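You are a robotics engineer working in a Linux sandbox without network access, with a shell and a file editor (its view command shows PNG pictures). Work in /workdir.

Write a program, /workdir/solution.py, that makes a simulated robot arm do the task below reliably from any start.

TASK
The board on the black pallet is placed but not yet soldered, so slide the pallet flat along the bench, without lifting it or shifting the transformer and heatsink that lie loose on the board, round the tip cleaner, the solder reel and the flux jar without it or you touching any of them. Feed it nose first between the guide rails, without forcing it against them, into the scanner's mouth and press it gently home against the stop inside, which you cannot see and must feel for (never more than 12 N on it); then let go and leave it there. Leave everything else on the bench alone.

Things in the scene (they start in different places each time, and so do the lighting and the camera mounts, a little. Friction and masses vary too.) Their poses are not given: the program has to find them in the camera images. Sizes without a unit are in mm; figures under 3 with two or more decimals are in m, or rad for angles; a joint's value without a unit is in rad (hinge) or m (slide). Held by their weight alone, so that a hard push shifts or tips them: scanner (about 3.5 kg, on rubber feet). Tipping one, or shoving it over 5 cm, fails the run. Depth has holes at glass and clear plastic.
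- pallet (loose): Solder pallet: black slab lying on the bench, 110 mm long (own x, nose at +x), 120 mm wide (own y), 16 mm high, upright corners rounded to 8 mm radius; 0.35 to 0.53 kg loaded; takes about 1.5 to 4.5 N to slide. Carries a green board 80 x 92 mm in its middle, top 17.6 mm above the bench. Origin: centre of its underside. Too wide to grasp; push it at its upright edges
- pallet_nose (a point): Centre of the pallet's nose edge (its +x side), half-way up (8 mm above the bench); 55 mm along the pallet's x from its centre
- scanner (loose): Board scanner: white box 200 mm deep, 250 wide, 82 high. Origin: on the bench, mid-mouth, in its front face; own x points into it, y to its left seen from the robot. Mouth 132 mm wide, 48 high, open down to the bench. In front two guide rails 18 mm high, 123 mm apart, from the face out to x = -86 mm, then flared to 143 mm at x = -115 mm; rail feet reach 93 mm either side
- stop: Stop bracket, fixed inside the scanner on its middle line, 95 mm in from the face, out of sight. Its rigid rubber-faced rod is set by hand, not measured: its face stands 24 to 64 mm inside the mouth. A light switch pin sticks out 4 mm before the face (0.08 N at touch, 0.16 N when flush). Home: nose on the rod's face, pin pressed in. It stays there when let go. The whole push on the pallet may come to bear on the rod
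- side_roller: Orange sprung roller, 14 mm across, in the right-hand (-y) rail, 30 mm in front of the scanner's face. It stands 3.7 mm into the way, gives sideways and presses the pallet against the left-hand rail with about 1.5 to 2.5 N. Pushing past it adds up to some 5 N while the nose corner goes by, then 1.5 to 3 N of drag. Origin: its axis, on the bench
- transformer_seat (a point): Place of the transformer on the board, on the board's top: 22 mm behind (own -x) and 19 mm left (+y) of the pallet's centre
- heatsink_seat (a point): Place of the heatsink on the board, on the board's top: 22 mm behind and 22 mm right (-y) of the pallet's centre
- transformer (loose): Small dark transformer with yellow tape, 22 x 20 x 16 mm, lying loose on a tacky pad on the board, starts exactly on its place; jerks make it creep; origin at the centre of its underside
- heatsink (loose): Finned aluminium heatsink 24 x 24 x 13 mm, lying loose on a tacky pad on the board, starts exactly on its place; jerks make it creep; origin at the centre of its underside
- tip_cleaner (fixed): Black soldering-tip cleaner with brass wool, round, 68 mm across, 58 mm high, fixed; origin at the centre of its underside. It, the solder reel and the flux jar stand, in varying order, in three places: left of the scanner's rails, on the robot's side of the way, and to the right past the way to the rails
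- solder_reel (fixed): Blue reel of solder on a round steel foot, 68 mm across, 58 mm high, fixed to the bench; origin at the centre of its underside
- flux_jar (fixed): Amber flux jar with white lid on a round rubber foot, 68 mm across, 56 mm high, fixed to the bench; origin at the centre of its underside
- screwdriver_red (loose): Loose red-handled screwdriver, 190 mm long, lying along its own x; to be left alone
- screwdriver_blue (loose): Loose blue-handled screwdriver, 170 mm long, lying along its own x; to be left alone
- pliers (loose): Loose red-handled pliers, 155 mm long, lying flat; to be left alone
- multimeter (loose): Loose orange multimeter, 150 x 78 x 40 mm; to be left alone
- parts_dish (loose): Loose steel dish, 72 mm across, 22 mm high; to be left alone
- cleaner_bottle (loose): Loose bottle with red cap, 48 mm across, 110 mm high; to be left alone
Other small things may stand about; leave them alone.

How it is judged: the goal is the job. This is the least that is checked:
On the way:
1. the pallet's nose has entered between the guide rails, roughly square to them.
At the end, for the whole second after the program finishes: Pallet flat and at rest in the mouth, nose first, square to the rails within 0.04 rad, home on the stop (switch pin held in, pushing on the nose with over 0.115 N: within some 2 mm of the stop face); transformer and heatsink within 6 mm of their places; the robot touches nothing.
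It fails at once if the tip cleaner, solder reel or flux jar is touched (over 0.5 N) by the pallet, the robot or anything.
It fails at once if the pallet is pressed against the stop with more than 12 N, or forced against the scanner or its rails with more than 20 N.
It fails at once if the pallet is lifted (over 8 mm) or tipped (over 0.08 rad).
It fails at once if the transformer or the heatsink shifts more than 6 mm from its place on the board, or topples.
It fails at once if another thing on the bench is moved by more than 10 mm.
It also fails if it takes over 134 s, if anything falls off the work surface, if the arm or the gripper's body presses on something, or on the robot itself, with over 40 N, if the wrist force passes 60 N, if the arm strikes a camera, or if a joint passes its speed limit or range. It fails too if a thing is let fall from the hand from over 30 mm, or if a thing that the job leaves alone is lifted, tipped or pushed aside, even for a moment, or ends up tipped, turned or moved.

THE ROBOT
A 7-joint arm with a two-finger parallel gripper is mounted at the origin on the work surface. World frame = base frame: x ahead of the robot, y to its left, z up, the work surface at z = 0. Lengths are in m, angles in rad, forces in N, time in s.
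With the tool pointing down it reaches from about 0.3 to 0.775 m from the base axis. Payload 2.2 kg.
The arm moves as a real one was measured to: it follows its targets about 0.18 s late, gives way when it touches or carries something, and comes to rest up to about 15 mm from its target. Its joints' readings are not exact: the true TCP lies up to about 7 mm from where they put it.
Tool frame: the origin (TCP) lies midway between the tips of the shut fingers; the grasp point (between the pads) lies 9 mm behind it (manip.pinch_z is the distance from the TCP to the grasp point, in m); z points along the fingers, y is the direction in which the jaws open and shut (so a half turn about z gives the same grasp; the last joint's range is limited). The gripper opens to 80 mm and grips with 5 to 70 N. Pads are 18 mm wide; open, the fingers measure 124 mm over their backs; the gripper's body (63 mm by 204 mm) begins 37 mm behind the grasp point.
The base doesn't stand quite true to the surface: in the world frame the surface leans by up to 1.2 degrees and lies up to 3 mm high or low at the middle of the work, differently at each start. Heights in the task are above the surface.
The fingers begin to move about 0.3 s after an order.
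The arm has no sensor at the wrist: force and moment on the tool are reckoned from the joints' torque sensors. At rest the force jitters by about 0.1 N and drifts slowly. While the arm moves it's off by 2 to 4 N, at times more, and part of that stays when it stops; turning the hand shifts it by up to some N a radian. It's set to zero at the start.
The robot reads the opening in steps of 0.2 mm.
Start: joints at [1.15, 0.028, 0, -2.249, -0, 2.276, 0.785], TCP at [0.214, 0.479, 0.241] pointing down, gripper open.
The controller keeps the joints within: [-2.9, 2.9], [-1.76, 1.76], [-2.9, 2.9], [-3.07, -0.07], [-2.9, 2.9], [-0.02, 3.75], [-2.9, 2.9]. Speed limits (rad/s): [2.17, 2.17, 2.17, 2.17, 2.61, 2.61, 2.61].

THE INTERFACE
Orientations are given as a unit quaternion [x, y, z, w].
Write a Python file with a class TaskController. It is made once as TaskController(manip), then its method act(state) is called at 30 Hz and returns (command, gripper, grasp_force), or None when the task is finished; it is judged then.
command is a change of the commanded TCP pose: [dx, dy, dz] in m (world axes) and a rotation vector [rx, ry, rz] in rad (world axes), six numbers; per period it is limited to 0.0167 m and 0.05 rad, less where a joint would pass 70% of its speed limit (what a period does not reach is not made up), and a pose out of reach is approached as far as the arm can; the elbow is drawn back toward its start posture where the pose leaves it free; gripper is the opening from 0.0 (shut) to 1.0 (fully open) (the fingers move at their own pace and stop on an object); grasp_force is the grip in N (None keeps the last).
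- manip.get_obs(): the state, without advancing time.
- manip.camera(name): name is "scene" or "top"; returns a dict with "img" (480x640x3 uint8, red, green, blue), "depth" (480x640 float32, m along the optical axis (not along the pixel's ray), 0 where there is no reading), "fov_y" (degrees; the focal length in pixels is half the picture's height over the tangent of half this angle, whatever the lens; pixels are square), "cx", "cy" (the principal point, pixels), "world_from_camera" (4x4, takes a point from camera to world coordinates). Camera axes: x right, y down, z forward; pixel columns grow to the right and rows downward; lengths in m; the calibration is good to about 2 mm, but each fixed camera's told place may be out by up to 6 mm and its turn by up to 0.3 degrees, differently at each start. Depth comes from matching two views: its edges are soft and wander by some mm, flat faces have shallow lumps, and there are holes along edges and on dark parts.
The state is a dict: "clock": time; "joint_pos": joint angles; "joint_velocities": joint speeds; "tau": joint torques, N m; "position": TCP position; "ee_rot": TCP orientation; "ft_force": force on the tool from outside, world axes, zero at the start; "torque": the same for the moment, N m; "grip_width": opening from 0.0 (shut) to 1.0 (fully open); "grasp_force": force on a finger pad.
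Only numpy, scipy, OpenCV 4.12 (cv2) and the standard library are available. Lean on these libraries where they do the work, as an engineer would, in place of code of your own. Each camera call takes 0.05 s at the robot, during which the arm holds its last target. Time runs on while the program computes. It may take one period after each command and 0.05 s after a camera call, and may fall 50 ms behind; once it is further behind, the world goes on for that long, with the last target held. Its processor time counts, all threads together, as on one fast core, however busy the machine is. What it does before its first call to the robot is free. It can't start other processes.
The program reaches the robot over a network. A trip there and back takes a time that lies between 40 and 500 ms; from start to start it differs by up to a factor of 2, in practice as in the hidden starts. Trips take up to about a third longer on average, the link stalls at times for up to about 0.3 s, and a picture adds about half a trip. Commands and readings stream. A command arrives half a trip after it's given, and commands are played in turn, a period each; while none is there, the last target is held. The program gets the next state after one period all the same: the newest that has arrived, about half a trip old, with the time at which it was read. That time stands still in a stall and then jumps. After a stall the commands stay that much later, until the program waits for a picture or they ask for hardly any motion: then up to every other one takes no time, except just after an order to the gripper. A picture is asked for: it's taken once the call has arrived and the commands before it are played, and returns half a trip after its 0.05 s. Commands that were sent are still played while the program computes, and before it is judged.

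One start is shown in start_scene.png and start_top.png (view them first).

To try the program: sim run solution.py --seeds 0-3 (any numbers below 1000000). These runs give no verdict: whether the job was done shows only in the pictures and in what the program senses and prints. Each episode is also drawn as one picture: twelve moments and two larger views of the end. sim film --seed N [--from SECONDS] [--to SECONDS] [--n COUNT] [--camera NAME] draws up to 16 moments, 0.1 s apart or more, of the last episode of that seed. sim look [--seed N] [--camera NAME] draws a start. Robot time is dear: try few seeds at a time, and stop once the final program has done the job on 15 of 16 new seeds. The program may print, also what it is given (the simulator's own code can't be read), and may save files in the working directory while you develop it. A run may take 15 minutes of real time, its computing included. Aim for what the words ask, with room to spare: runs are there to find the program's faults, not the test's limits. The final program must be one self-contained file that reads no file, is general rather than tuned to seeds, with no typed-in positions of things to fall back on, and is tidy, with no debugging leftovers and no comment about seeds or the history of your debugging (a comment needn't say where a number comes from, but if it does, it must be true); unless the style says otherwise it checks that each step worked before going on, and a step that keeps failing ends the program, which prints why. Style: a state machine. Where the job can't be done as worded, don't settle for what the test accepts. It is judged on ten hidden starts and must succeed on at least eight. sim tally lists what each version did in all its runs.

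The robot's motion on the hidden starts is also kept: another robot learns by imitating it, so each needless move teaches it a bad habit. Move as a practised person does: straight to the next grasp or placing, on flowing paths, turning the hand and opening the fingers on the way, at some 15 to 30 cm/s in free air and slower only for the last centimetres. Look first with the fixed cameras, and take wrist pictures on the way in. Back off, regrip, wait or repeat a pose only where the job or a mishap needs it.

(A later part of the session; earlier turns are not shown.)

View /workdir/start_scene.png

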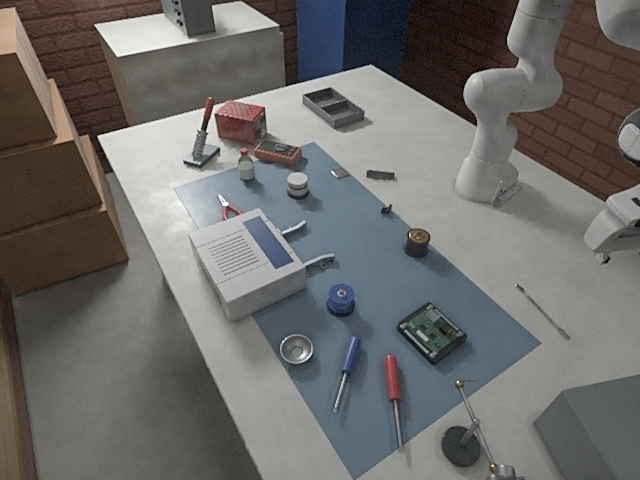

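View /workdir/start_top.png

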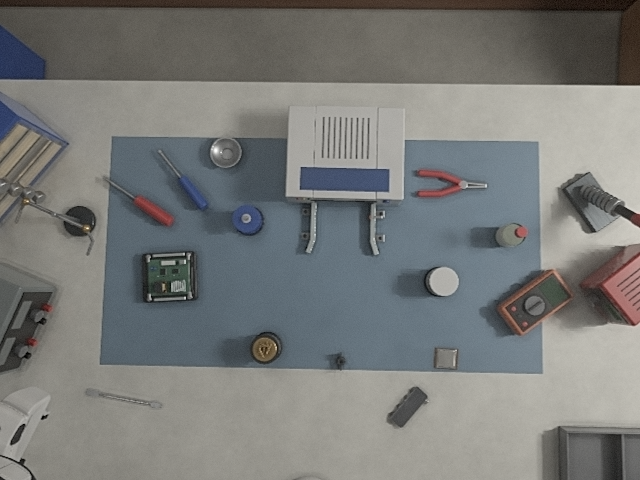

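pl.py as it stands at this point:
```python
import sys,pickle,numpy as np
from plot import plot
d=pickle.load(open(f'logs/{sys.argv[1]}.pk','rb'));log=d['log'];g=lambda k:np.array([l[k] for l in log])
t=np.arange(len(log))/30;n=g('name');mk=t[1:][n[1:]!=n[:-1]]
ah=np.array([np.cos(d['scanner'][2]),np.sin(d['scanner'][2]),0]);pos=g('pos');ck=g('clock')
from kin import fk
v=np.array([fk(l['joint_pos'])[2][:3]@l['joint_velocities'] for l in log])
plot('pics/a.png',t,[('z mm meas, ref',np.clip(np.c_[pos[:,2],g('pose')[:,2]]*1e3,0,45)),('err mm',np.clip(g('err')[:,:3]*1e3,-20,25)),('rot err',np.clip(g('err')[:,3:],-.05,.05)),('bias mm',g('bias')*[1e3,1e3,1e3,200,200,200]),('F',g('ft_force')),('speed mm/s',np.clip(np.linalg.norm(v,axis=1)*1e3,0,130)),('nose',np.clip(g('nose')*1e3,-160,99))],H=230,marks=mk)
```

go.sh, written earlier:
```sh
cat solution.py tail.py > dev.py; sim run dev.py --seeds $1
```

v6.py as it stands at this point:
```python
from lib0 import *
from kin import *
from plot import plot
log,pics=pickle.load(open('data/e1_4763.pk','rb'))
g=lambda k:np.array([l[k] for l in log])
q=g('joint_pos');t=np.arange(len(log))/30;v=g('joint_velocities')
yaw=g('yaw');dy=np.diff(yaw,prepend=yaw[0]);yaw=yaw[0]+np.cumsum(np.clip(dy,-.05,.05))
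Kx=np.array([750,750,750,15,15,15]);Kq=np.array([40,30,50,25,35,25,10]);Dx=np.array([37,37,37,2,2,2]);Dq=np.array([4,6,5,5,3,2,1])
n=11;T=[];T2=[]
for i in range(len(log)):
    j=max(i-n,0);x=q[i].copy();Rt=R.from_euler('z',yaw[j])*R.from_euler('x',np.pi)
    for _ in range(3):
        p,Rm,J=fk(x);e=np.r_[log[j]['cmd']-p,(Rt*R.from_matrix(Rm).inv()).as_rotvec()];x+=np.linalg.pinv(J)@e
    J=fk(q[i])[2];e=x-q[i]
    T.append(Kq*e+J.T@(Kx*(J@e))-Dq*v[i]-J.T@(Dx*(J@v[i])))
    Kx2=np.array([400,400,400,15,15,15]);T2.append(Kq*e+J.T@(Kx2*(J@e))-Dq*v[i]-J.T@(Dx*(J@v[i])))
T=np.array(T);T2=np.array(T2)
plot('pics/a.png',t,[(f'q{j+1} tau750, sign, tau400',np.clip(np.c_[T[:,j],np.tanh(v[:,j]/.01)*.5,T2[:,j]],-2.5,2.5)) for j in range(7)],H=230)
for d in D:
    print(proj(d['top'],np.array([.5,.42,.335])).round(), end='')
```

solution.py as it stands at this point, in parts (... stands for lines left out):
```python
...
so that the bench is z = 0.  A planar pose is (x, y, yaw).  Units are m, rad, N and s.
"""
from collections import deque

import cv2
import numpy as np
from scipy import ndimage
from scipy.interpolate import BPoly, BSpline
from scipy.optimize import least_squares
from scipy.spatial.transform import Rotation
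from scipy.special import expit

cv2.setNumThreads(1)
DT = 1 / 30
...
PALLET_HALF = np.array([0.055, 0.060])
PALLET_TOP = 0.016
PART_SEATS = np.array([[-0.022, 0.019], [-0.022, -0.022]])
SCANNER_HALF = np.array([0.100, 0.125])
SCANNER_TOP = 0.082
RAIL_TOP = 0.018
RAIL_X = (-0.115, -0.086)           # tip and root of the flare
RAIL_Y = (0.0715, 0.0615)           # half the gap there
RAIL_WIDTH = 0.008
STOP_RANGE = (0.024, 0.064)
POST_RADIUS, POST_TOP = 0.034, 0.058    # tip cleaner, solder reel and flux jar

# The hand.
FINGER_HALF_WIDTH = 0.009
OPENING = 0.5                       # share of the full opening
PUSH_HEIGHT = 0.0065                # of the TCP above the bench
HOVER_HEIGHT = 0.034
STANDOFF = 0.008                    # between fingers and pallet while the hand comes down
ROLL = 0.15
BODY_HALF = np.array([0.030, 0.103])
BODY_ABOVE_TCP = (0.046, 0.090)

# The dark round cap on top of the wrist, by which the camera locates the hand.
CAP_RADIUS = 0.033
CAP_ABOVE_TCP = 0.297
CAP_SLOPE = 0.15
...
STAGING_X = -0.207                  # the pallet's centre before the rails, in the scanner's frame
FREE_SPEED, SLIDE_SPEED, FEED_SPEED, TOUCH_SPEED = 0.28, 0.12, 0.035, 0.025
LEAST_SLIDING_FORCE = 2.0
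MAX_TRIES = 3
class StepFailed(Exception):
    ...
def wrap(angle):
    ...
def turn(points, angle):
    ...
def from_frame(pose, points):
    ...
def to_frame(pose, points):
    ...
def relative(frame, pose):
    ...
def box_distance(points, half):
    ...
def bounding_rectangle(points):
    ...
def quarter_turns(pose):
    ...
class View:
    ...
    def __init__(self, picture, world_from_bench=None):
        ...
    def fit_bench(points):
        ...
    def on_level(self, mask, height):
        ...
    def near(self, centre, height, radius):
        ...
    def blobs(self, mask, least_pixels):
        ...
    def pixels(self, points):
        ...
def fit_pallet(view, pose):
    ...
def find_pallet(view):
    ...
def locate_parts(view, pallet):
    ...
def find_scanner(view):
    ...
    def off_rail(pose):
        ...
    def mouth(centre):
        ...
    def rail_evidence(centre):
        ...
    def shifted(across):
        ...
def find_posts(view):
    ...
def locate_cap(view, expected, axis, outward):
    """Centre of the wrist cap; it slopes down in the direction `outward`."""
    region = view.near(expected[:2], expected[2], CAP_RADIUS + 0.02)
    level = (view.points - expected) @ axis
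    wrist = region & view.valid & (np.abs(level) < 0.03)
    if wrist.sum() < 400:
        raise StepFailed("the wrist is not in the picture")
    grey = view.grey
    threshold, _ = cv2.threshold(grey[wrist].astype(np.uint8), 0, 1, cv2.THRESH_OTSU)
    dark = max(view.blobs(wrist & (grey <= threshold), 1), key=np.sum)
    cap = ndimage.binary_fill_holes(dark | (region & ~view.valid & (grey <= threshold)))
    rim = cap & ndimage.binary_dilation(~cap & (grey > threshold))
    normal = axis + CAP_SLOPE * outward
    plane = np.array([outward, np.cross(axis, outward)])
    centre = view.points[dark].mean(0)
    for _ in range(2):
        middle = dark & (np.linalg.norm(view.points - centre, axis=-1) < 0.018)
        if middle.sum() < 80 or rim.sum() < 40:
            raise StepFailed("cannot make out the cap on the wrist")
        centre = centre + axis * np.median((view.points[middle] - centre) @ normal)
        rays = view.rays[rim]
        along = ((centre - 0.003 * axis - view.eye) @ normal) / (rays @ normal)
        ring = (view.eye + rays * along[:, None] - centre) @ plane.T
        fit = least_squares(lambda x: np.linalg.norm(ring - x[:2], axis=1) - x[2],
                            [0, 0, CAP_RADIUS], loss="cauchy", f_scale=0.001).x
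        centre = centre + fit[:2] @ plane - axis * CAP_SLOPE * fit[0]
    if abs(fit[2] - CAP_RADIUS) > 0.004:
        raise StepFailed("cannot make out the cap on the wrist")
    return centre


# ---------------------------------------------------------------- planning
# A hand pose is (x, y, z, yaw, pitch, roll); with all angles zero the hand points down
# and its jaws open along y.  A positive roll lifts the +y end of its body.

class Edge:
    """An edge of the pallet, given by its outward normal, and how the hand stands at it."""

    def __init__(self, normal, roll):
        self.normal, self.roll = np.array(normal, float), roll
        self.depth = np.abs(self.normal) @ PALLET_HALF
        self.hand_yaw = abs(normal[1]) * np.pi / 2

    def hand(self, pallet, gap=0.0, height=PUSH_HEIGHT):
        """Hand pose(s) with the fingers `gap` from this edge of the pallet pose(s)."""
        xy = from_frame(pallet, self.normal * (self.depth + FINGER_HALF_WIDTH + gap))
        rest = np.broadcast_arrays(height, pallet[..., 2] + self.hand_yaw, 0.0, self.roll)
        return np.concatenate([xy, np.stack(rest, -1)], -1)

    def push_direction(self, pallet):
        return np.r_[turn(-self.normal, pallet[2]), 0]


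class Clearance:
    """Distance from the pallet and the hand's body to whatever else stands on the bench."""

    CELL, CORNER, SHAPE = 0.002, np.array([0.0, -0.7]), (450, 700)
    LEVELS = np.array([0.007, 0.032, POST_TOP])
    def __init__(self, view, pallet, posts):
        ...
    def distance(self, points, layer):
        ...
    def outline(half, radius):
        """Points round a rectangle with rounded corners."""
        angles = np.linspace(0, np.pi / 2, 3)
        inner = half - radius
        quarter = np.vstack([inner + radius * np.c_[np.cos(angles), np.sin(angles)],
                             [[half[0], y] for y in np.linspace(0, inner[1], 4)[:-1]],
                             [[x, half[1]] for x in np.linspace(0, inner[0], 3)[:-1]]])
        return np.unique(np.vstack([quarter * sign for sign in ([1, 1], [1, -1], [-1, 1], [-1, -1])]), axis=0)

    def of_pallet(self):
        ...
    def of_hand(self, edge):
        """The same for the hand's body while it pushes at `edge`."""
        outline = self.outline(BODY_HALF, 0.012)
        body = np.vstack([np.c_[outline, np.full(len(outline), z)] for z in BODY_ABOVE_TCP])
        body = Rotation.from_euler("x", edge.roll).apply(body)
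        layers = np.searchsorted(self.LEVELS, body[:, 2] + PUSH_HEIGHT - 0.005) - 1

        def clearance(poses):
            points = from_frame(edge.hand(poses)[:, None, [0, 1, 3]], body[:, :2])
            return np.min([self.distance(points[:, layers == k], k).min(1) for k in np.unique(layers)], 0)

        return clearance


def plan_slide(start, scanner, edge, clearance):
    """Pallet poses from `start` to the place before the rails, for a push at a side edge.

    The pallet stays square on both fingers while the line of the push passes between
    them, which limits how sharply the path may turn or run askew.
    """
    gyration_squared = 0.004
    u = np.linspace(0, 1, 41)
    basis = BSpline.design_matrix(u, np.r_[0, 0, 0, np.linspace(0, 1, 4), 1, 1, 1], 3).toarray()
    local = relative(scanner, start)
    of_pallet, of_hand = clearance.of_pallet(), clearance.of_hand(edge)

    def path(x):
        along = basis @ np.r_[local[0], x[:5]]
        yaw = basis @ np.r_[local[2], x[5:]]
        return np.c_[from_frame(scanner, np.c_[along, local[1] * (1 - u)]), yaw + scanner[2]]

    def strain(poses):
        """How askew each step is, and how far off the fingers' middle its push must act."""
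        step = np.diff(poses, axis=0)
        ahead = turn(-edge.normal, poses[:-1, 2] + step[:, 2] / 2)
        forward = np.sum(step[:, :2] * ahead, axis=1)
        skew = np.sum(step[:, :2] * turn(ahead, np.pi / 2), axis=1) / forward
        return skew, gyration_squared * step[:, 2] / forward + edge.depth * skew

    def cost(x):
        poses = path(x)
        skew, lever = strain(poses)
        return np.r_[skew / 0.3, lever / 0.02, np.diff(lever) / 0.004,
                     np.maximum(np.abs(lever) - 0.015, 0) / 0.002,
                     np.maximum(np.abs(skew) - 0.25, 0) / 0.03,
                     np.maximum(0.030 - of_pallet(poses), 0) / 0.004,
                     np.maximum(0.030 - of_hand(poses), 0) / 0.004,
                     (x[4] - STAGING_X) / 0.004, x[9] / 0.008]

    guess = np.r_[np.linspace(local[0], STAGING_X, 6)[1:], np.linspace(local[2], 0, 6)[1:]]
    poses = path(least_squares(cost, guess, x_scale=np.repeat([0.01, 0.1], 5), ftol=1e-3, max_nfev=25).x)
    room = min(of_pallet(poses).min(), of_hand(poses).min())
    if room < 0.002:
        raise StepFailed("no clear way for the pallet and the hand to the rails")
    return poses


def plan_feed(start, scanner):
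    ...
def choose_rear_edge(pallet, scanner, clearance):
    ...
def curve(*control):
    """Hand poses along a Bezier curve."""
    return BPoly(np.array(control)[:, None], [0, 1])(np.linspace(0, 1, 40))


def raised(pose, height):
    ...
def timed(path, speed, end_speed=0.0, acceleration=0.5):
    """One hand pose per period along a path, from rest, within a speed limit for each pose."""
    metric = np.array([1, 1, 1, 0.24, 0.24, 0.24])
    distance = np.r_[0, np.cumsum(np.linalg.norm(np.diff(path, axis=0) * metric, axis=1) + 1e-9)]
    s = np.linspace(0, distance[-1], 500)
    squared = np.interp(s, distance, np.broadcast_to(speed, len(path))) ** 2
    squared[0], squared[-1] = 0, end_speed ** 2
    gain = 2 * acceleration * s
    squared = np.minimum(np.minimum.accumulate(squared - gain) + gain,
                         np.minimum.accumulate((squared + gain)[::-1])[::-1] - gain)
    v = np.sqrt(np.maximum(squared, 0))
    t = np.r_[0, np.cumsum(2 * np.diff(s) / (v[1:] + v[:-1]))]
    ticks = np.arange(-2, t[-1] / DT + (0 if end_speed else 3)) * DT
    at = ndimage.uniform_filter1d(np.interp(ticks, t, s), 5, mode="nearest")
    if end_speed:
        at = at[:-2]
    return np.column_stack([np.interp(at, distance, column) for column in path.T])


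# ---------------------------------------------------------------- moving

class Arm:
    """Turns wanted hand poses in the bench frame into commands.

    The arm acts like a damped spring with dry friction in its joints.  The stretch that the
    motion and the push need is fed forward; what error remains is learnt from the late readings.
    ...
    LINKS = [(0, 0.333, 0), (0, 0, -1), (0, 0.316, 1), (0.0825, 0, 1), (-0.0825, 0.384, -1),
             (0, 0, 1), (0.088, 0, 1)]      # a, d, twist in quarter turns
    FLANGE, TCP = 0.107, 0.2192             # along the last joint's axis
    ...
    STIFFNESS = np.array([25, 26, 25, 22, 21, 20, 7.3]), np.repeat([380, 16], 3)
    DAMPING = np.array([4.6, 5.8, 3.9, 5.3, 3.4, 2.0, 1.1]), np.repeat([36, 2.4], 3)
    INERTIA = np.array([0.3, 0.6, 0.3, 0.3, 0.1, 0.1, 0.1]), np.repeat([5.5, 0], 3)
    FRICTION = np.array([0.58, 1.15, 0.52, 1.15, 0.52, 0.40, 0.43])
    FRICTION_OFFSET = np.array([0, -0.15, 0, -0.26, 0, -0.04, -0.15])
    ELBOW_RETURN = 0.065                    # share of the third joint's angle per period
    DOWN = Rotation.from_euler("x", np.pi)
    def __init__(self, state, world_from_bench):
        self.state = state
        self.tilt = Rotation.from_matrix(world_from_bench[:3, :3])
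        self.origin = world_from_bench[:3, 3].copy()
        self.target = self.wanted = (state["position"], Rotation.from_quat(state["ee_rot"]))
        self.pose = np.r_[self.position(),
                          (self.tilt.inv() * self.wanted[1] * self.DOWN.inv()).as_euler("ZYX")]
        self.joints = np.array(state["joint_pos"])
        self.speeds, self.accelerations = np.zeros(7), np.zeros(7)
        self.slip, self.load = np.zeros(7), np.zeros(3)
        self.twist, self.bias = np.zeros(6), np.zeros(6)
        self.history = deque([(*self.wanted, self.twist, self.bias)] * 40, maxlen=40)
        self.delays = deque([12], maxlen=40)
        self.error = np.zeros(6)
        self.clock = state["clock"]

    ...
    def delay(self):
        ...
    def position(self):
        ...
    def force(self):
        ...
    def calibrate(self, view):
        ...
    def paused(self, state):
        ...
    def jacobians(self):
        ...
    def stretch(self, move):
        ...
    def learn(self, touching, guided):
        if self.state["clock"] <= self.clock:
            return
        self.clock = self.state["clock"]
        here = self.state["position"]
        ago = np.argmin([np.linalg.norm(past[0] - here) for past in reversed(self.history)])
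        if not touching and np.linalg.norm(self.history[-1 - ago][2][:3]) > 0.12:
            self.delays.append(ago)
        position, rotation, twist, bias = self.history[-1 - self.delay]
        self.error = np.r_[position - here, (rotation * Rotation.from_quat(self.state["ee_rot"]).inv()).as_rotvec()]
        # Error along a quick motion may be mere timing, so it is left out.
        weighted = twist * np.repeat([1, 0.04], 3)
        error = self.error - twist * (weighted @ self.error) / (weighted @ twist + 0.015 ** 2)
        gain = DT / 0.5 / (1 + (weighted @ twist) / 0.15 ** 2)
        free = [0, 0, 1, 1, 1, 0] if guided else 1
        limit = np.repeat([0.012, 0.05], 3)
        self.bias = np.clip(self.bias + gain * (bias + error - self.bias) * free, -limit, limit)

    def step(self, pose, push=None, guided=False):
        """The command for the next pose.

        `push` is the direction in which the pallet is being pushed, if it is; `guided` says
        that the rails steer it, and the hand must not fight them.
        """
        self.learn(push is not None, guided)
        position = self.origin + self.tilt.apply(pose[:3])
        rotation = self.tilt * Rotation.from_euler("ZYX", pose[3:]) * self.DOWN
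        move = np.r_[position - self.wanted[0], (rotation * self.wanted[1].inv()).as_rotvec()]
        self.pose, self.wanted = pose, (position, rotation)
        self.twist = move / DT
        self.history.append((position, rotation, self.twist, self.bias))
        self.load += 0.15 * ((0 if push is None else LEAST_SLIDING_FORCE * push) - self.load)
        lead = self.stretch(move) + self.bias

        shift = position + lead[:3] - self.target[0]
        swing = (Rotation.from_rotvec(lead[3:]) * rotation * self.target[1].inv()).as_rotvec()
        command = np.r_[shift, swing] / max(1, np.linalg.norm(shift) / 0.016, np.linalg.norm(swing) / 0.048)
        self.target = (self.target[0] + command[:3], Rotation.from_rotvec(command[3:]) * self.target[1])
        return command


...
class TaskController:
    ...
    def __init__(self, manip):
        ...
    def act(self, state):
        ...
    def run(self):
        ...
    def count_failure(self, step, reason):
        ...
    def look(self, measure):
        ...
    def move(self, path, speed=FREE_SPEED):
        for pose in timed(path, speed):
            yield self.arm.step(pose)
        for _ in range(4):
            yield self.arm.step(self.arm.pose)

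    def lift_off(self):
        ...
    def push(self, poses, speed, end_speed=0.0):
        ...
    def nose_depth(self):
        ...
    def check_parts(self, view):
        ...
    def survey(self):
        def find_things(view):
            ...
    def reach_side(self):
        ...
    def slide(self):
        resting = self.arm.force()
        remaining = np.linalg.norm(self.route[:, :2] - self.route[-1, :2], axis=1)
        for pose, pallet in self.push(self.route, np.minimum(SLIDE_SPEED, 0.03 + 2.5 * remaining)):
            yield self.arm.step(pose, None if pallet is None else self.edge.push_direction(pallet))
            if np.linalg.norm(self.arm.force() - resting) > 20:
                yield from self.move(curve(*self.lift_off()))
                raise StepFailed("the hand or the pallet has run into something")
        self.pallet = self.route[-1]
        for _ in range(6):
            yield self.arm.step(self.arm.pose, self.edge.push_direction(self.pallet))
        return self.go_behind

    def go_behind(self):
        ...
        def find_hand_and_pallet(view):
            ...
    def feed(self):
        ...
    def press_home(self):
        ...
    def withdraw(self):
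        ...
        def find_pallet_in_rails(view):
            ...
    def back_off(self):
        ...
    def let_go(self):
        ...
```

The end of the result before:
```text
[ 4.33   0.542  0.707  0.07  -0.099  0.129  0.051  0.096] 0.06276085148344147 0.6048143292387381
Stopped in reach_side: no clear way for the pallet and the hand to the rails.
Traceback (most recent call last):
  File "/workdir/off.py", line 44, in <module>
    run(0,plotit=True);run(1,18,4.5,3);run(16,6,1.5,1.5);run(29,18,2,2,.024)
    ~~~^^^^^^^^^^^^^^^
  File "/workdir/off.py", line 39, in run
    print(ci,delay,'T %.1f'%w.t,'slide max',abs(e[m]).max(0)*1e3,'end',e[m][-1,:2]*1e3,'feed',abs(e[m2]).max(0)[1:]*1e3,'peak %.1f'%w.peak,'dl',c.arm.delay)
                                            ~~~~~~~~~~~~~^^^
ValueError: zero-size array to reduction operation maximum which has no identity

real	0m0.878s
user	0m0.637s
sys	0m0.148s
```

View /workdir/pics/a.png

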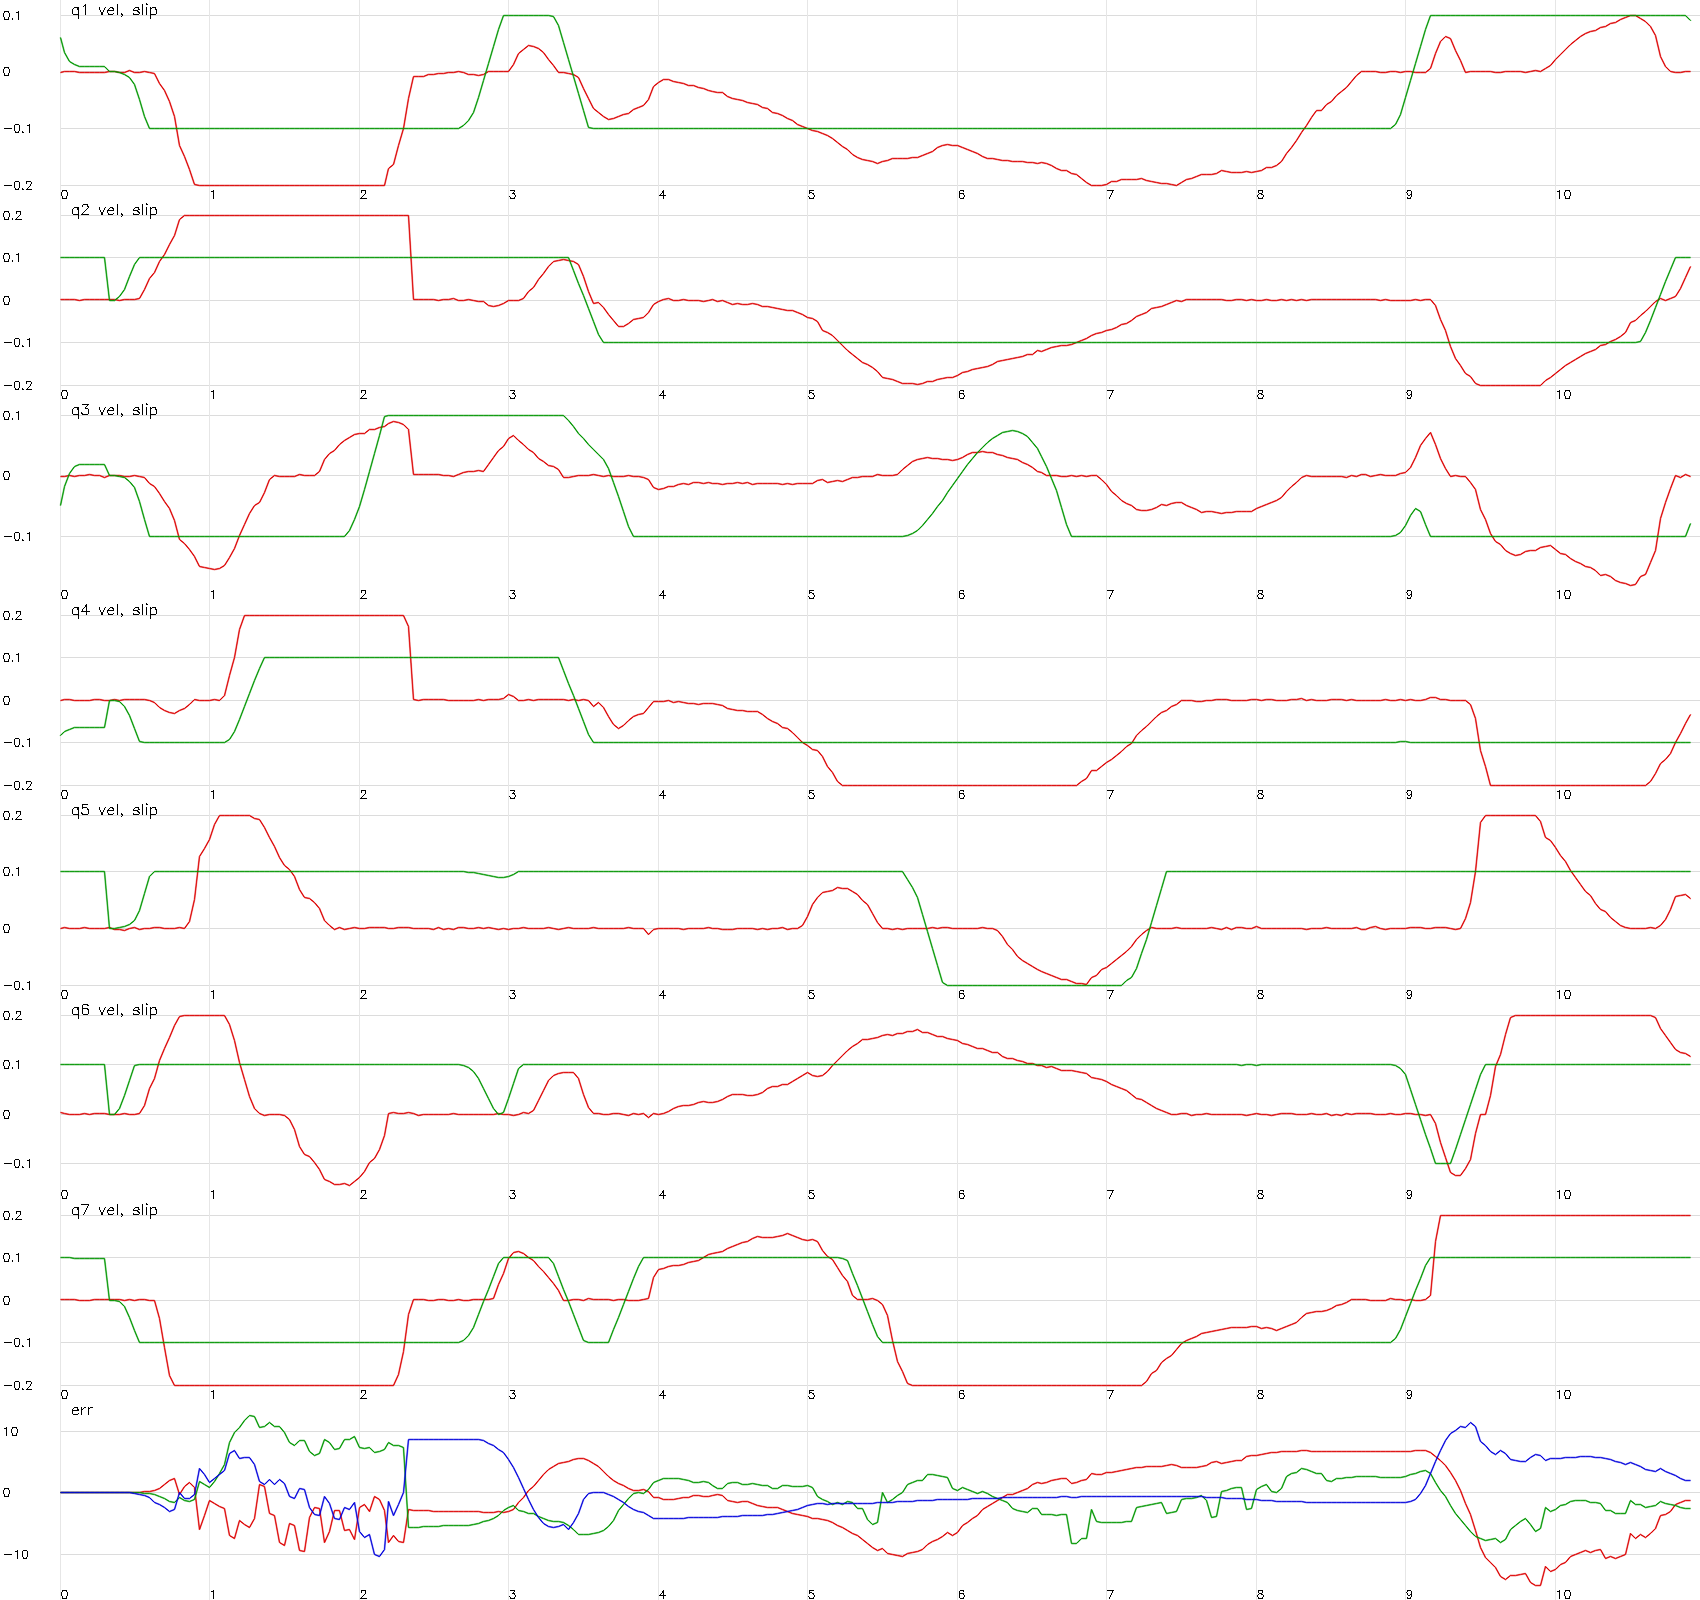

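```bash
cd /workdir; sed -i 's/LEVELS = np.array(\[0.007, 0.032/LEVELS = np.array([0.007, 0.030/; s/np.linspace(0, inner\[1\], 4)/np.linspace(0, inner[1], 7)/; s/INERTIA = .*/INERTIA = np.array([0.5, 0.7, 0.1, 0.0, 0.1, 0.05, 0.1]), np.repeat([4.2, 0], 3)/' solution.py; time python3 off.py
```

View /workdir/pics/a.png

```text
The pallet is home, its nose 50 mm inside the mouth.
0 12 T 28.0 slide max [1.309 2.507 1.625 5.1   3.014 5.273] end [-0.04  -1.662] feed [ 2.574  4.284  5.863 28.555  2.008] peak 7.4 dl 11
The pallet is home, its nose 50 mm inside the mouth.
1 18 T 31.2 slide max [ 1.646  6.868  2.234 13.029  4.819  9.28 ] end [ 0.91  -3.803] feed [ 2.971  4.737  4.681 33.958  5.718] peak 10.3 dl 17
The pallet is home, its nose 50 mm inside the mouth.
16 6 T 25.0 slide max [ 1.343  2.705  1.381  7.115  3.323 10.794] end [0.702 0.54 ] feed [ 0.814  3.868  3.808 23.779  1.242] peak 5.2 dl 5
The pallet is home, its nose 24 mm inside the mouth.
29 18 T 25.5 slide max [1.563 1.519 2.177 4.271 3.135 9.309] end [0.556 0.039] feed [ 2.11   4.183  5.665 29.237 10.253] peak 6.3 dl 17

real	0m15.898s
user	0m15.557s
sys	0m0.222s
```

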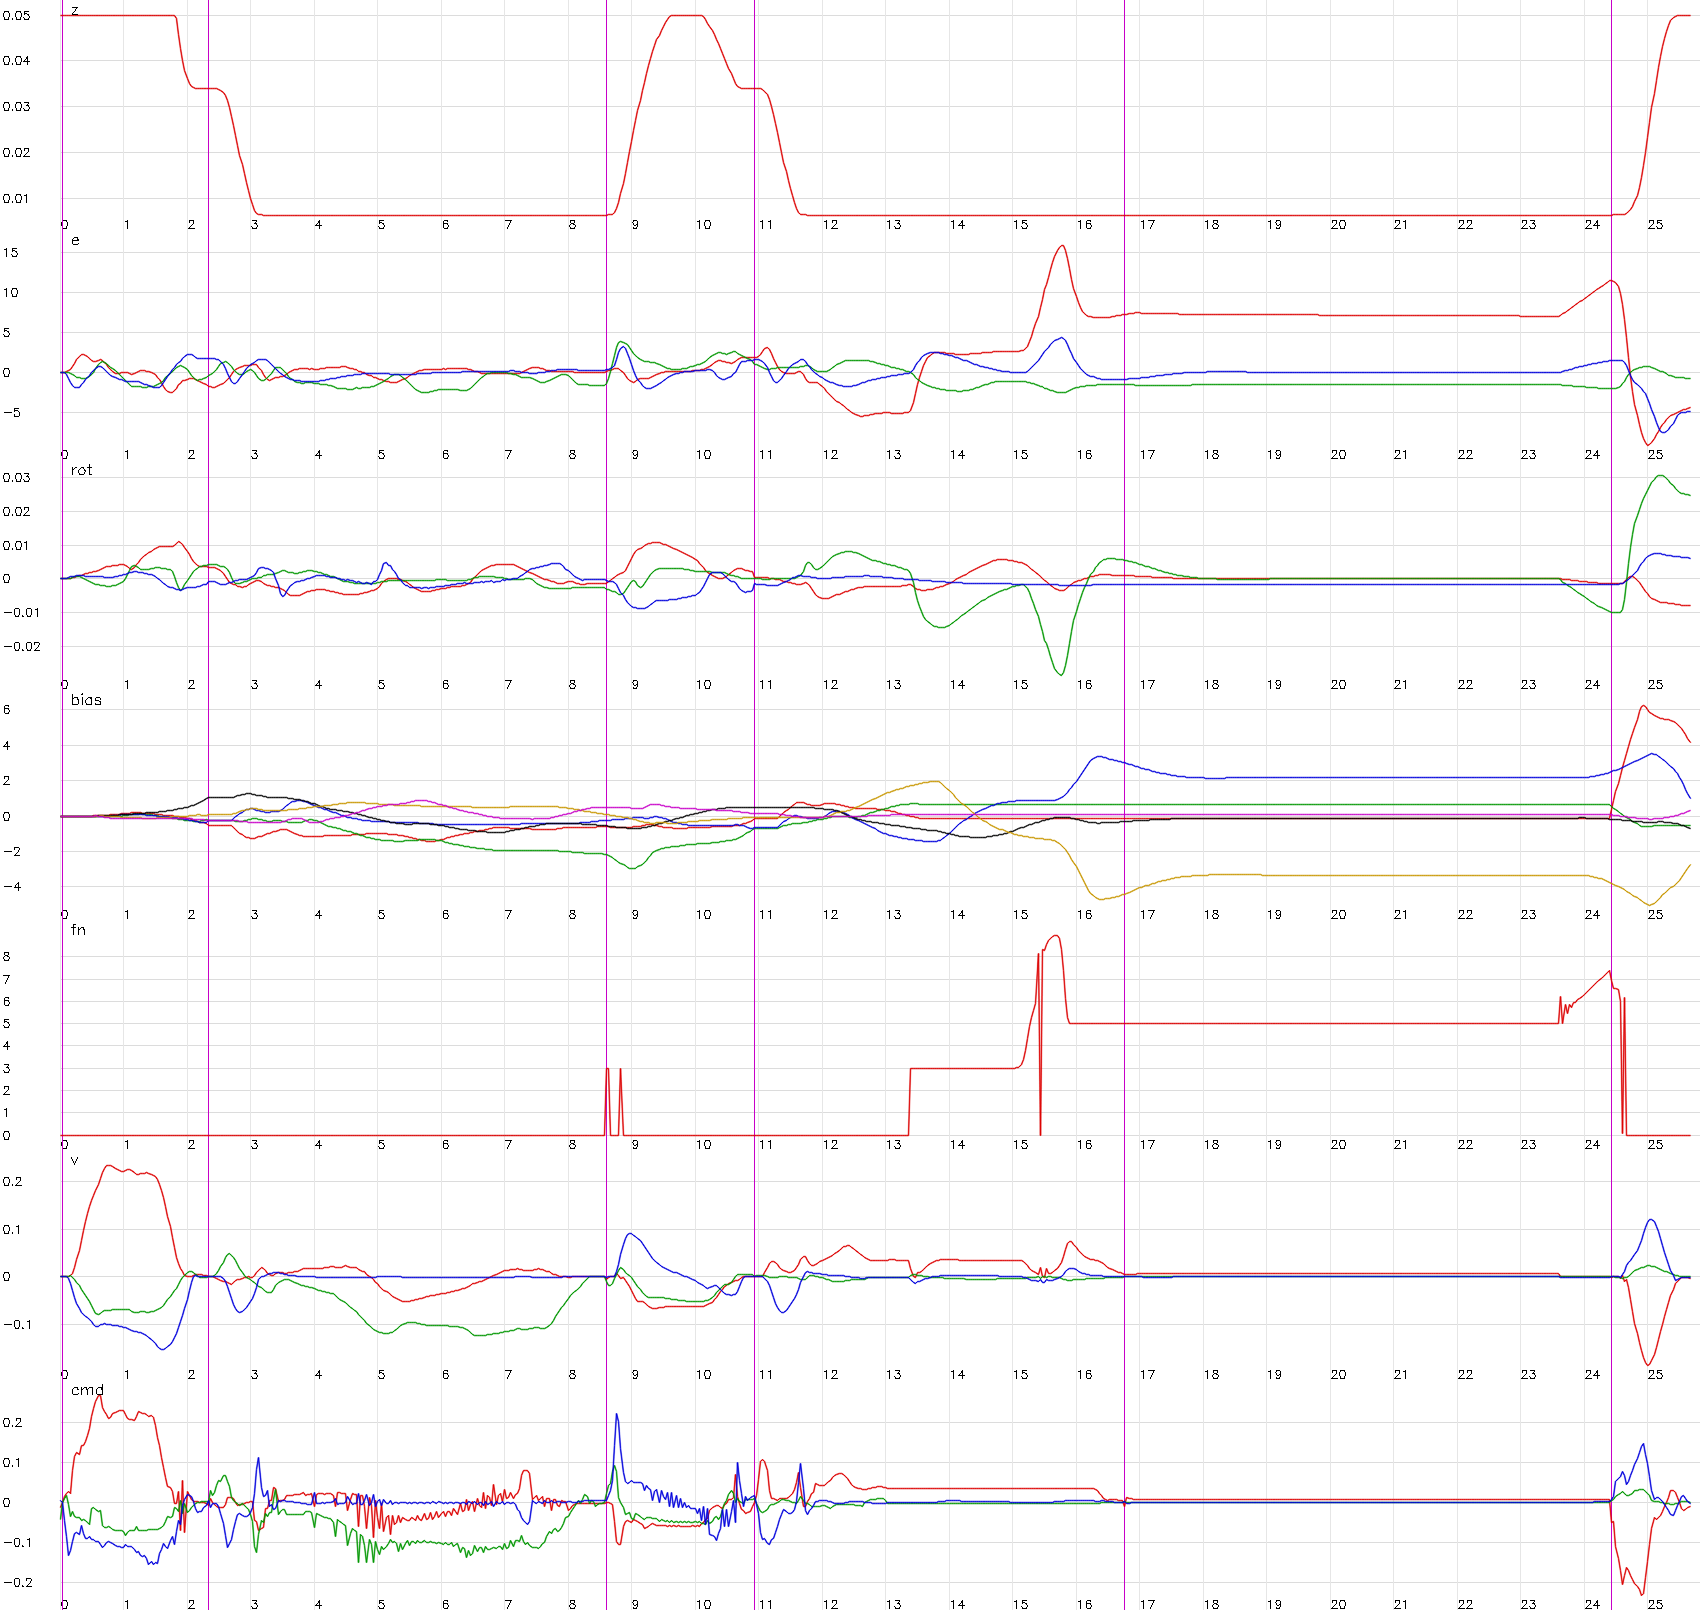

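```bash
cd /workdir; cat > ed.py <<'E'
s=open('solution.py').read()
def rep(a,b):
    global s
    assert a in s,a
    s=s.replace(a,b)
a=s.index("    ticks = np.arange(-2");b=s.index("# ---------------------------------------------------------------- moving")
s=s[:a]+'''    at = np.interp(np.arange(-4 * DT, t[-1] + (0 if end_speed else 5 * DT), DT), t, s)
    poses = np.column_stack([np.interp(at, distance, column) for column in path.T])
    poses = ndimage.gaussian_filter1d(poses, 2, axis=0, mode="nearest", radius=4)
    return poses[:-4] if end_speed else poses


'''+s[b:]
rep("np.linspace(0, 1, 40))","np.linspace(0, 1, 100))")
rep('''    poses = path(least_squares(cost, guess, x_scale=np.repeat([0.01, 0.1], 5), ftol=1e-3, max_nfev=25).x)
''','''    poses = path(least_squares(cost, guess, x_scale=np.repeat([0.01, 0.1], 5), ftol=1e-3, max_nfev=25).x)
    poses = CubicSpline(u, poses)(np.linspace(0, 1, 200))
''')
rep("import BPoly, BSpline","import BPoly, BSpline, CubicSpline")
rep("PUSH_HEIGHT = 0.0065                # of the TCP above the bench\n","PUSH_HEIGHT = {False: 0.0085, True: 0.0065}     # of the TCP above the bench: hand level, rolled\n")
rep('''        self.hand_yaw = abs''','''        self.height = PUSH_HEIGHT[roll != 0]
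        self.hand_yaw = abs''')
rep("gap=0.0, height=PUSH_HEIGHT","gap=0.0, height=None")
rep("np.broadcast_arrays(height, ","np.broadcast_arrays(height or self.height, ")
rep("body[:, 2] + PUSH_HEIGHT","body[:, 2] + edge.height")
rep("deque([(*self.wanted, self.twist, self.bias)]","deque([(*self.wanted, self.twist, self.bias, False)]")
rep("position, rotation, twist, bias = self.history","position, rotation, twist, bias, was_guided = self.history")
rep("if guided else 1","if guided or was_guided else 1")
rep("self.history.append((position, rotation, self.twist, self.bias))","self.history.append((position, rotation, self.twist, self.bias, guided))")
rep("        for _ in range(4):\n","        for _ in range(3):\n")
rep("        for _ in range(6):\n","        for _ in range(3):\n")
open('solution.py','w').write(s)
E
python3 ed.py; python3 off.py && sh go.sh 0-1; python3 pl.py 476354
```

View /workdir/pics/a.png

```text
The pallet is home, its nose 50 mm inside the mouth.
Traceback (most recent call last):
  File "/workdir/off.py", line 44, in <module>
    run(0,plotit=True);run(1,18,4.5,3);run(16,6,1.5,1.5);run(29,18,2,2,.024)
    ~~~^^^^^^^^^^^^^^^
  File "/workdir/off.py", line 39, in run
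    print(ci,delay,'T %.1f'%w.t,'slide max',abs(e[m]).max(0)*1e3,'end',e[m][-1,:2]*1e3,'feed',abs(e[m2]).max(0)[1:]*1e3,'peak %.1f'%w.peak,'dl',c.arm.delay)
                                                                                              ~~~~~~~~~~~~~~^^^
ValueError: zero-size array to reduction operation maximum which has no identity
```

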